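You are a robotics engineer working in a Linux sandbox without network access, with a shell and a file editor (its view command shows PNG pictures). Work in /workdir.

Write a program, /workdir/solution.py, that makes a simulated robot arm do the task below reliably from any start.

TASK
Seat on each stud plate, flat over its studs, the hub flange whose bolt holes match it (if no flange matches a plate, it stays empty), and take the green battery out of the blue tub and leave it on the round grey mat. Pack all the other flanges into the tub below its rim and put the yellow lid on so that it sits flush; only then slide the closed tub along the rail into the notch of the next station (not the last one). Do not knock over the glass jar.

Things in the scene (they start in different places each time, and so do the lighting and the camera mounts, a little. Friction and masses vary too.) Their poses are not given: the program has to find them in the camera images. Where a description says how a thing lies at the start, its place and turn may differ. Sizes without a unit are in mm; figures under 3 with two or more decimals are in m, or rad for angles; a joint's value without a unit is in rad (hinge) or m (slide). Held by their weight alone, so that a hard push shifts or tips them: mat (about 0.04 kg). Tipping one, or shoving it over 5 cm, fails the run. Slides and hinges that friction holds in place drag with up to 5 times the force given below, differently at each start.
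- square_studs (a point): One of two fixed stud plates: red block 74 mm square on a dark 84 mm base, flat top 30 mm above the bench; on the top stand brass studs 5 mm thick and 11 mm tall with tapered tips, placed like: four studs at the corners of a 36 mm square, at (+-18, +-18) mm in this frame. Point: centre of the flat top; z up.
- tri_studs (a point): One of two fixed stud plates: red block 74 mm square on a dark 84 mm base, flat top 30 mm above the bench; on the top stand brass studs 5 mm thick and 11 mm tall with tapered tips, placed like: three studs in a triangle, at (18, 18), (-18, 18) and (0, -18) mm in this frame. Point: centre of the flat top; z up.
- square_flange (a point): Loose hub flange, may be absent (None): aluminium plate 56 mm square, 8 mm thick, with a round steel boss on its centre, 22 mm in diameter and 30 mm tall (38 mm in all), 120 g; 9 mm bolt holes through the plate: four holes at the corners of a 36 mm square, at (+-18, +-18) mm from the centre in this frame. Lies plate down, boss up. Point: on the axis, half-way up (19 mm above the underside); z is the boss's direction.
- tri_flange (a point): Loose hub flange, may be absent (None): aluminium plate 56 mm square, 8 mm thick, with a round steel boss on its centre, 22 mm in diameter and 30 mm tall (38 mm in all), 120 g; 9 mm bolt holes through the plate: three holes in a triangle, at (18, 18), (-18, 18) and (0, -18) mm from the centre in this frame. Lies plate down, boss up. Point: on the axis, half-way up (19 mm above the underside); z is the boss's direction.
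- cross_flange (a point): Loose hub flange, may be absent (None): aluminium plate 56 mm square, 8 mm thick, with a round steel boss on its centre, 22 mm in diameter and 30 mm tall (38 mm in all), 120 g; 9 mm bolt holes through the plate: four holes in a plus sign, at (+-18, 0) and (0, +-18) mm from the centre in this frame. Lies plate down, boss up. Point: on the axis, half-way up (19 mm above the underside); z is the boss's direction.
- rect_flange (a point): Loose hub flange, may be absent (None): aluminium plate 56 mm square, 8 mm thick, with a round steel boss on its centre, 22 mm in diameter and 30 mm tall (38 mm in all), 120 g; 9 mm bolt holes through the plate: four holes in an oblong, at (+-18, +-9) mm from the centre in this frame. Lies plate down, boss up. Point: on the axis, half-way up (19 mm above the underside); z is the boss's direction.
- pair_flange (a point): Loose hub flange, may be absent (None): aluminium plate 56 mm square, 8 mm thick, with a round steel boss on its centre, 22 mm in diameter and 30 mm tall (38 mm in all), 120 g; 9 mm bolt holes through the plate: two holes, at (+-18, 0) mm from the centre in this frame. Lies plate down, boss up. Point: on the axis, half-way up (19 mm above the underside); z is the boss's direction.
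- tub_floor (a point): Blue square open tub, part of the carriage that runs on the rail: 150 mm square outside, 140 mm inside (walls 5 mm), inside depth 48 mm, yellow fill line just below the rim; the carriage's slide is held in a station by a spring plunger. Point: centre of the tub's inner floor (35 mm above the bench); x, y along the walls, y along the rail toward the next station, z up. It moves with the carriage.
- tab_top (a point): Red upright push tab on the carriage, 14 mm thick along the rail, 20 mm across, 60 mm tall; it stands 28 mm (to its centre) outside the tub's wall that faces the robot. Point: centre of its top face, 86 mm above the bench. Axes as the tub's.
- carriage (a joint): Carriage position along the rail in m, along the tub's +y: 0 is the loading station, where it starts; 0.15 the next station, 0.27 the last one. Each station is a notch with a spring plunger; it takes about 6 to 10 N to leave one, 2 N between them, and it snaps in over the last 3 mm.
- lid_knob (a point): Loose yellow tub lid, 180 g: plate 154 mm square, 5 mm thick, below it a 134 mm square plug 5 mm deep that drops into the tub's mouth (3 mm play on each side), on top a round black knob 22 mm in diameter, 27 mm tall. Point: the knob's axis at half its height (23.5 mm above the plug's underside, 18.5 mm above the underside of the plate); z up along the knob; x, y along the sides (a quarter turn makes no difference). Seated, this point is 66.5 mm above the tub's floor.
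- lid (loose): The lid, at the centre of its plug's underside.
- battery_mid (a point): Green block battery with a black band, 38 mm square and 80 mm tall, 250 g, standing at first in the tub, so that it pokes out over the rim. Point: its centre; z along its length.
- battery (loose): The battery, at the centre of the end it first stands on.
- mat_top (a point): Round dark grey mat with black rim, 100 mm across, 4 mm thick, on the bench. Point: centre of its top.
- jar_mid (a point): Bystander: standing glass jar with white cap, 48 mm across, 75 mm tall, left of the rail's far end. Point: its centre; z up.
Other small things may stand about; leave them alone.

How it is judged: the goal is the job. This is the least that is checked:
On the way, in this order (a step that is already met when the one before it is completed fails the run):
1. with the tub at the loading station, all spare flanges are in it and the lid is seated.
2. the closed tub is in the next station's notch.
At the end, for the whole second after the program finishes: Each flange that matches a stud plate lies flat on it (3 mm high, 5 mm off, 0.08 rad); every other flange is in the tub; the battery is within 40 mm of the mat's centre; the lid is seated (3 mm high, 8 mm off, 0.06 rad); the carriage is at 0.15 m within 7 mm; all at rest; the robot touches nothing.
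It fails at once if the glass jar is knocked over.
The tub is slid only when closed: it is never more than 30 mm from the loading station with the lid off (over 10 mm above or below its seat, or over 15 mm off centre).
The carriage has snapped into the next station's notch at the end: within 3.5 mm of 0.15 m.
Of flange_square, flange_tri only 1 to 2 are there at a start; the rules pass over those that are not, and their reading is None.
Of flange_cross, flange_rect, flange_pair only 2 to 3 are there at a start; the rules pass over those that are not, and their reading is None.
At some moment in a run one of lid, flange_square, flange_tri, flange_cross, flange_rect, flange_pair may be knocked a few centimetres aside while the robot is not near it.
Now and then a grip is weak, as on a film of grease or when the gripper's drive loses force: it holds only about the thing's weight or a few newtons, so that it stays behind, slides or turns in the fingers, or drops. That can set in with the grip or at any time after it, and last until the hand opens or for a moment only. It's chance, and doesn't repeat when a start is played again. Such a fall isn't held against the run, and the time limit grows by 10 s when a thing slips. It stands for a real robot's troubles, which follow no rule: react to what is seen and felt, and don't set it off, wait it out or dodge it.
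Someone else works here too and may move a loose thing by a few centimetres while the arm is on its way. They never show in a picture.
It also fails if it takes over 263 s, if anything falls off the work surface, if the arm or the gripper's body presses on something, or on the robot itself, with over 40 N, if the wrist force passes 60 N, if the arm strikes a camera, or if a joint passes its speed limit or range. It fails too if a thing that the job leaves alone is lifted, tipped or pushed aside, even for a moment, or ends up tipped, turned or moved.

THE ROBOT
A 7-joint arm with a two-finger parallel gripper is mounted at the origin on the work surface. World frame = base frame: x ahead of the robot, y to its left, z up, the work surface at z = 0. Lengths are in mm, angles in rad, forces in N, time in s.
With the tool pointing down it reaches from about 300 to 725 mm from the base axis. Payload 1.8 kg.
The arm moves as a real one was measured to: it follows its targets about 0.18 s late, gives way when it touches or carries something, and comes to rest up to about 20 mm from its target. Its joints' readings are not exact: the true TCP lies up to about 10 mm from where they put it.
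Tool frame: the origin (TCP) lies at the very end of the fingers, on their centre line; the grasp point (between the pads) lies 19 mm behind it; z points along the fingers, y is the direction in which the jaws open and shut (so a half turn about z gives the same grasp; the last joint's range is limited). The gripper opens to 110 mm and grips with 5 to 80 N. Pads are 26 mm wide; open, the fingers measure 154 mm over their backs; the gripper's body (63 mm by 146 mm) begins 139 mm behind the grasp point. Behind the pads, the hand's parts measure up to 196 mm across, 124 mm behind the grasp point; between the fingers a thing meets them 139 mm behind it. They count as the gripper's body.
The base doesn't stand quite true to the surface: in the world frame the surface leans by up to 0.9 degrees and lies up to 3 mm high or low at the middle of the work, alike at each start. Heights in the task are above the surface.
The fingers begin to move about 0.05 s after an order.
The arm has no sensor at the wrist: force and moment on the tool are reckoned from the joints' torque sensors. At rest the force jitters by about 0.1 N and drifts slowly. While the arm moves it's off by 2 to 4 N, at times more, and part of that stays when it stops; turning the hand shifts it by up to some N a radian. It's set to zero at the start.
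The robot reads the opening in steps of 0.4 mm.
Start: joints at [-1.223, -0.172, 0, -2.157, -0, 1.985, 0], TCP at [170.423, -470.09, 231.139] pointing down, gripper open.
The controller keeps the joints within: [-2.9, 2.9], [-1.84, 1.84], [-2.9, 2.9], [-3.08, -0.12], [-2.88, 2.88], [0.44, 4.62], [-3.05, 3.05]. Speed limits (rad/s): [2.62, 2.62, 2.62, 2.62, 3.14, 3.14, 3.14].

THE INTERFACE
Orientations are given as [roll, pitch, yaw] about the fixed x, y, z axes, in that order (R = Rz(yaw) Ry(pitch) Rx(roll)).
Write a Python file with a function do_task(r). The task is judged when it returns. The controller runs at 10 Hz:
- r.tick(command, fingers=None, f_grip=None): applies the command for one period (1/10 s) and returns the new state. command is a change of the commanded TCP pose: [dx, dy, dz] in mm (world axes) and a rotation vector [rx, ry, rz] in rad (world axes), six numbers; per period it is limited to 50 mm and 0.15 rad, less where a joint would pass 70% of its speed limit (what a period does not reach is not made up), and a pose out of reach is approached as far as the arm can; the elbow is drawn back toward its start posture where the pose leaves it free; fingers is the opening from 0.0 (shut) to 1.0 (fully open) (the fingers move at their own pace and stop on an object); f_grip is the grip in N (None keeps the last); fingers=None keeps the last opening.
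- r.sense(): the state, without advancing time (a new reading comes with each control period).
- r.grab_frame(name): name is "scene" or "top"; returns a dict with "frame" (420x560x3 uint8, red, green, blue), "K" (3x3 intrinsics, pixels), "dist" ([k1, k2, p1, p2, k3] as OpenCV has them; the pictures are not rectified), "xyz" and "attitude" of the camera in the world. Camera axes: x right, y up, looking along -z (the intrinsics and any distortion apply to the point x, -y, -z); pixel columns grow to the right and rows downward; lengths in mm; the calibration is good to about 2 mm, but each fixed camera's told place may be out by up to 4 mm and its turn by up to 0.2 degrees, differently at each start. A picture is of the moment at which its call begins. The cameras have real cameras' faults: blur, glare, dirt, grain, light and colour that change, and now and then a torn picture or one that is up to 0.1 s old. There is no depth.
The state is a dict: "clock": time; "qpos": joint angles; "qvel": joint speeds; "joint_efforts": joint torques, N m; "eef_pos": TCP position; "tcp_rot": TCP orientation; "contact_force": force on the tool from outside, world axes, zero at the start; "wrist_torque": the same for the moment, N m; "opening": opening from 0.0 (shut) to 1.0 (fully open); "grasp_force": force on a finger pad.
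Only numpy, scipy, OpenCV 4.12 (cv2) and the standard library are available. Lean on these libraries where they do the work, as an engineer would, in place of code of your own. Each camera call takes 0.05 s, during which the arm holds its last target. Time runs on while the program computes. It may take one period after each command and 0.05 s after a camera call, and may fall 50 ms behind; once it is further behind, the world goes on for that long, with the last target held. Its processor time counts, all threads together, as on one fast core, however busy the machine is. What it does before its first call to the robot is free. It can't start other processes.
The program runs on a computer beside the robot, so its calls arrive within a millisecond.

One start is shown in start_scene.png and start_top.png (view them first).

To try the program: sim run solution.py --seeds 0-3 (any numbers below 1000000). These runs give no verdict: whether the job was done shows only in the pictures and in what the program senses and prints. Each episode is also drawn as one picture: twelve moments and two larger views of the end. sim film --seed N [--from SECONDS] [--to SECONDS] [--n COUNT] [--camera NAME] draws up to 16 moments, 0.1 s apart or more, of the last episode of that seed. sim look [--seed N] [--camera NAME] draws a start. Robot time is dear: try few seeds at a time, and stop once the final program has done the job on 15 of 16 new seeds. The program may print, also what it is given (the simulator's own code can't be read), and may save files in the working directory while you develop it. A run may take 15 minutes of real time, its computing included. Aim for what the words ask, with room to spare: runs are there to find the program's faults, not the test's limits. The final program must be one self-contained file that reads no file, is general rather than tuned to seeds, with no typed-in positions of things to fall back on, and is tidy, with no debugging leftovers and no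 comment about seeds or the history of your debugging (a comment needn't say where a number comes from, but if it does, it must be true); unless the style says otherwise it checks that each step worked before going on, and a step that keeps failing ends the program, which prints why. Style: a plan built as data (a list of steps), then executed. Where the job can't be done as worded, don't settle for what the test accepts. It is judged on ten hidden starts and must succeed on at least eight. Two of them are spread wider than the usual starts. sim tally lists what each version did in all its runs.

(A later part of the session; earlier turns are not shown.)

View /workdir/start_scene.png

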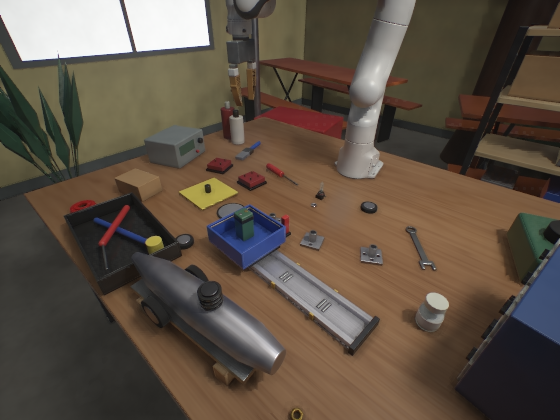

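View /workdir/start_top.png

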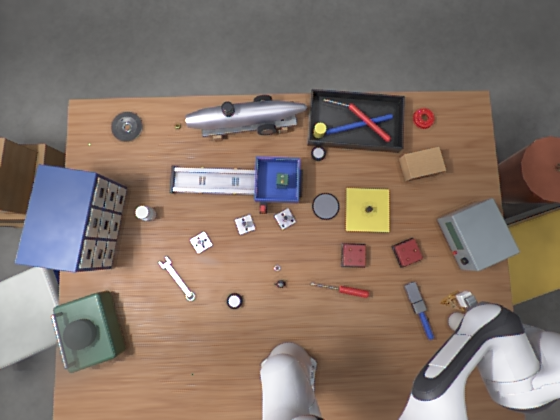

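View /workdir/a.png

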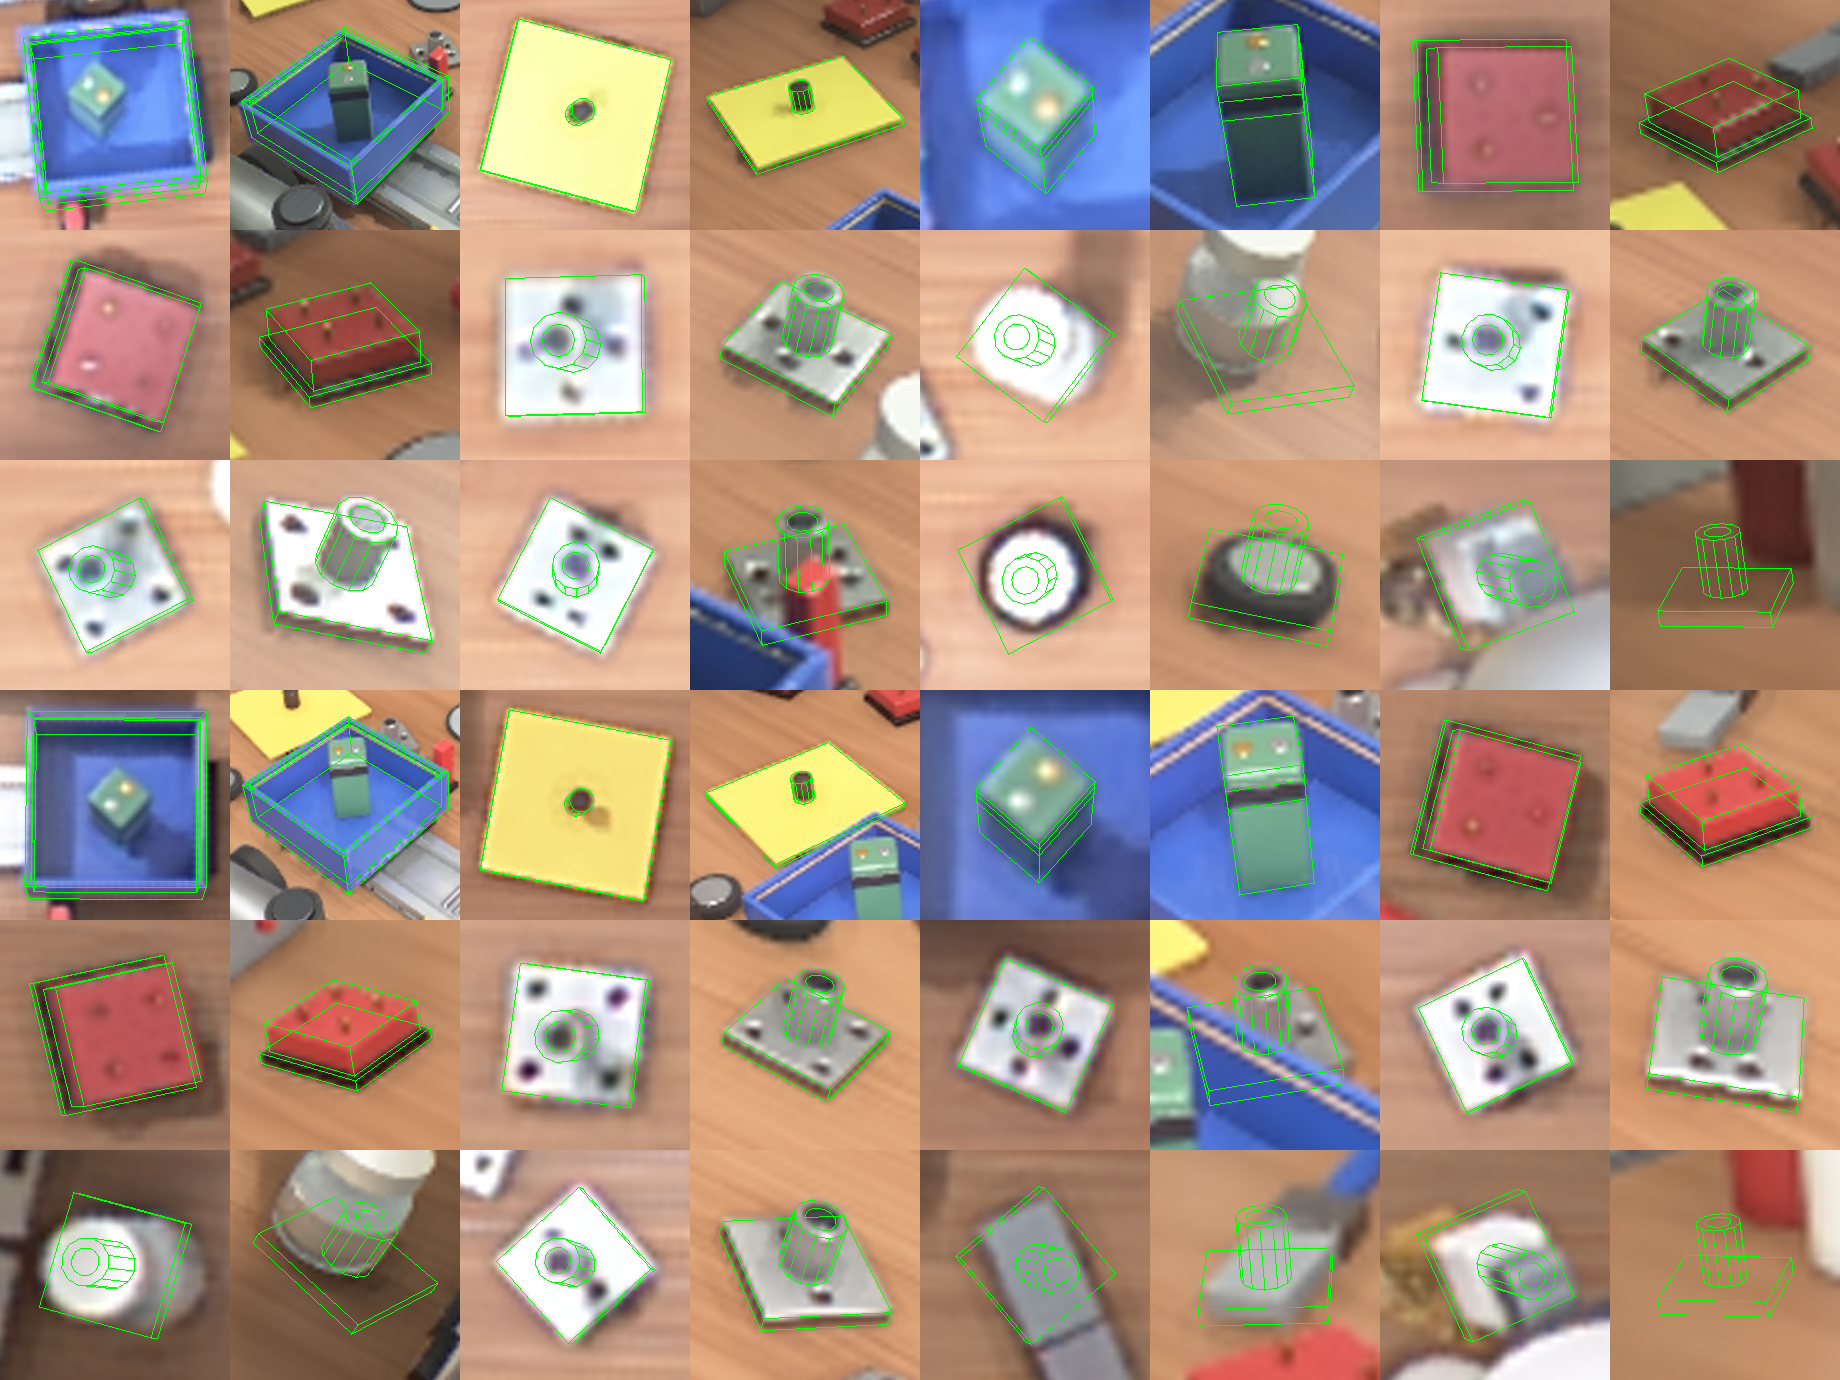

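```bash
cd /workdir; python3 - <<'E'
s=open('e1.py').read()
i=s.index("    shot()\n    go([400,-300,200]")
s=s[:i].replace("def go(p,yaw,n,f=None,wait=10)","def go(p,yaw,n,f=None,wait=6,tilt=(0,0,0))").replace("W=(Rot.from_euler","W=(Rot.from_rotvec(tilt)*Rot.from_euler")+'''    shot()
    go([420,-300,160],-0.7,15,.5); shot()
    go([450,0,170],-0.8,15,.5); shot()
    go([620,280,250],-1.1,15,.5); shot()
    go([620,280,250],-0.3,10,.5); shot()
    go([620,280,250],0.45,10,.5); shot()
    go([620,280,250],0.45,1,1.); shot()
    go([620,280,250],0.45,1,.2); shot()
    go([620,280,250],1.3,10,.5); shot()
    go([620,280,250],2.02,10,.5); shot()
    go([620,280,250],2.9,10,.5); shot()
    go([400,400,120],1.57,15,1.); shot()
    go([400,400,120],0,15,1.); shot()
    go([600,250,170],0,15,1.,tilt=(0,-.7,0)); shot()
    go([520,-250,150],0,20,1.,tilt=(0,-.7,0)); shot()
    go([420,-280,100],-1.57,20,1.,tilt=(.3,-.3,0)); shot()
    pickle.dump((log,shots),open('d/e2.pkl','wb'))
'''
open('e2.py','w').write(s)
E
sim run e2.py --seeds 3 | tail -20
cat > v.py <<'E'
from geo import *
log,shots=pickle.load(open('d/e2.pkl','rb'))
T=[]
for i,ax,off in((5,1,13),(6,1,13),(3,0,0),(9,0,0)):
    s,d=shots[i];c=Cam(d['scene'][0]);m=np.median([f['frame'] for f in d['scene']],0).astype(np.uint8)
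    R=Rot.from_euler('xyz',s['tcp_rot']).as_matrix()
    w=110 if ax else 60
    Z,A=np.meshgrid(np.arange(-260,20,.36),np.arange(-w,w,.36),indexing='ij');P=np.zeros(Z.shape+(3,));P[...,2]=Z;P[...,ax]=A
    P[...,1-ax]=np.sign(((c.p-s['eef_pos'])@R)[1-ax])*(13 if ax else 65)
    o=cv2.remap(m,c.proj(P@R.T+s['eef_pos']).astype(np.float32),None,cv2.INTER_CUBIC)
    for z in range(-260,20,20):
        for a in range(-100,101,20): cv2.circle(o,(int((a+w)/.36),int((z+260)/.36)),3 if a==0 and z%100==0 else 1,(0,255,0),-1)
    T.append(o);print(s['opening']*110,(c.p-s['eef_pos'])@R)
cv2.imwrite('a.png',np.hstack(T)[...,::-1])
T=[]
for i in (0,11,12,13,14,15):
    s,d=shots[i]
    for c in d:
        m=np.median([f['frame'] for f in d[c]],0).astype(np.uint8)
        u=Cam(d[c][0]).proj(s['eef_pos']-90*Rot.from_euler('xyz',s['tcp_rot']).as_matrix()[:,2]);k=3.5
        T.append(cv2.warpAffine(m,np.array([[k,0,230-k*u[0]],[0,k,220-k*u[1]]]),(460,440),flags=cv2.INTER_CUBIC))
cv2.imwrite('b.png',np.vstack([np.hstack(T[i:i+4]) for i in range(0,12,4)])[...,::-1])
E
python3 v.py
```

View /workdir/a.png

View /workdir/b.png

```text
        pickle.dump((log,shots),open('d/e2.pkl','wb'))
        ~~~~~~~~~~~^^^^^^^^^^^^^^^^^^^^^^^^^^^^^^^^^^^
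    OSError: [Errno 27] File too large
    [ 420. -300.  160.] [-7.3  4.3 -2.9] [0.012 0.008 0.01 ] [-1.4 -0.4 -1.9] [-0.85 -0.07  0.22 -2.24  0.03  2.15  0.05]
    [450.  -0. 170.] [ 4.9 -0.5 -2.4] [ 0.007 -0.002  0.017] [-1.7 -0.2 -0.9] [-0.36 -0.27  0.34 -2.41  0.12  2.15  0.69]
    [620. 280. 250.] [ 2.7 -3.2 -6.3] [-0.004 -0.013  0.015] [-0.5 -0.8 -1. ] [ 0.18  0.41  0.3  -1.4  -0.13  1.79  1.58]
    [620. 280. 250.] [ 3.6 -1.8 -7.1] [-0.007 -0.014 -0.013] [-1.   0.8 -1.6] [ 0.25  0.41  0.23 -1.39 -0.1   1.79  0.79]
    [620. 280. 250.] [ 3.7 -0.9 -7.5] [-0.004 -0.012 -0.013] [-1.6 -0.7 -1.3] [ 0.28  0.41  0.18 -1.39 -0.08  1.79  0.03]
    [620. 280. 250.] [ 4.  -0.5 -7.8] [-0.005 -0.012 -0.013] [-1.8 -0.5 -1.7] [ 0.32  0.41  0.14 -1.38 -0.07  1.79  0.02]
    [620. 280. 250.] [ 4.2 -0.5 -8. ] [-0.005 -0.011 -0.013] [-2.  -0.4 -2.1] [ 0.34  0.41  0.11 -1.38 -0.05  1.79  0.01]
    [620. 280. 250.] [ 3.1  2.3 -7.5] [ 0.003 -0.009 -0.014] [-3.1 -1.5 -2. ] [ 0.33  0.41  0.12 -1.38 -0.05  1.79 -0.83]
    [620. 280. 250.] [ 2.   2.5 -7.7] [ 0.003 -0.006 -0.014] [-1.9 -2.4 -1.5] [ 0.33  0.41  0.12 -1.38 -0.05  1.79 -1.55]
    [620. 280. 250.] [ 0.4  3.  -7.6] [ 0.007 -0.001 -0.015] [ 0.9 -3.1 -1.2] [ 0.32  0.41  0.14 -1.38 -0.05  1.79 -2.43]
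    [400. 400. 120.] [ 2.8 -1.1 -5.8] [-0.02   0.015  0.022] [-1.4 -1.4 -1.3] [ 0.69  0.16  0.1  -2.06 -0.02  2.2  -0.79]
    [400. 400. 120.] [ 3.7 -1.2 -5.7] [-0.024  0.009  0.059] [-0.1 -0.1 -1.7] [ 0.79  0.16 -0.01 -2.06 -0.01  2.2   0.73]
    [600. 250. 170.] [ 1.2 -2.5 -4.6] [-0.045  0.01   0.025] [-1.1 -0.6 -1.4] [ 0.56 -0.   -0.14 -2.38 -1.16  2.83  1.43]
    [ 520. -250.  150.] [ 9.6 34.9  8.9] [-0.023 -0.014  0.015] [-0.9 -0.2 -1.5] [ 0.67 -0.5  -1.38 -2.71 -0.83  3.14 -0.02]
    [ 420. -280.  100.] [ 7.2 37.   5.2] [-0.041 -0.012  0.042] [-0.1 -0.6 -0.8] [ 0.21 -0.13 -0.94 -2.46  0.44  2.38  0.48]
seed 3 drawn, picture: /workdir/pics/film_8_3.png
1 run
Traceback (most recent call last):
  File "/workdir/v.py", line 2, in <module>
    log,shots=pickle.load(open('d/e2.pkl','rb'))
              ~~~~~~~~~~~^^^^^^^^^^^^^^^^^^^^^^^
_pickle.UnpicklingError: pickle data was truncated
```

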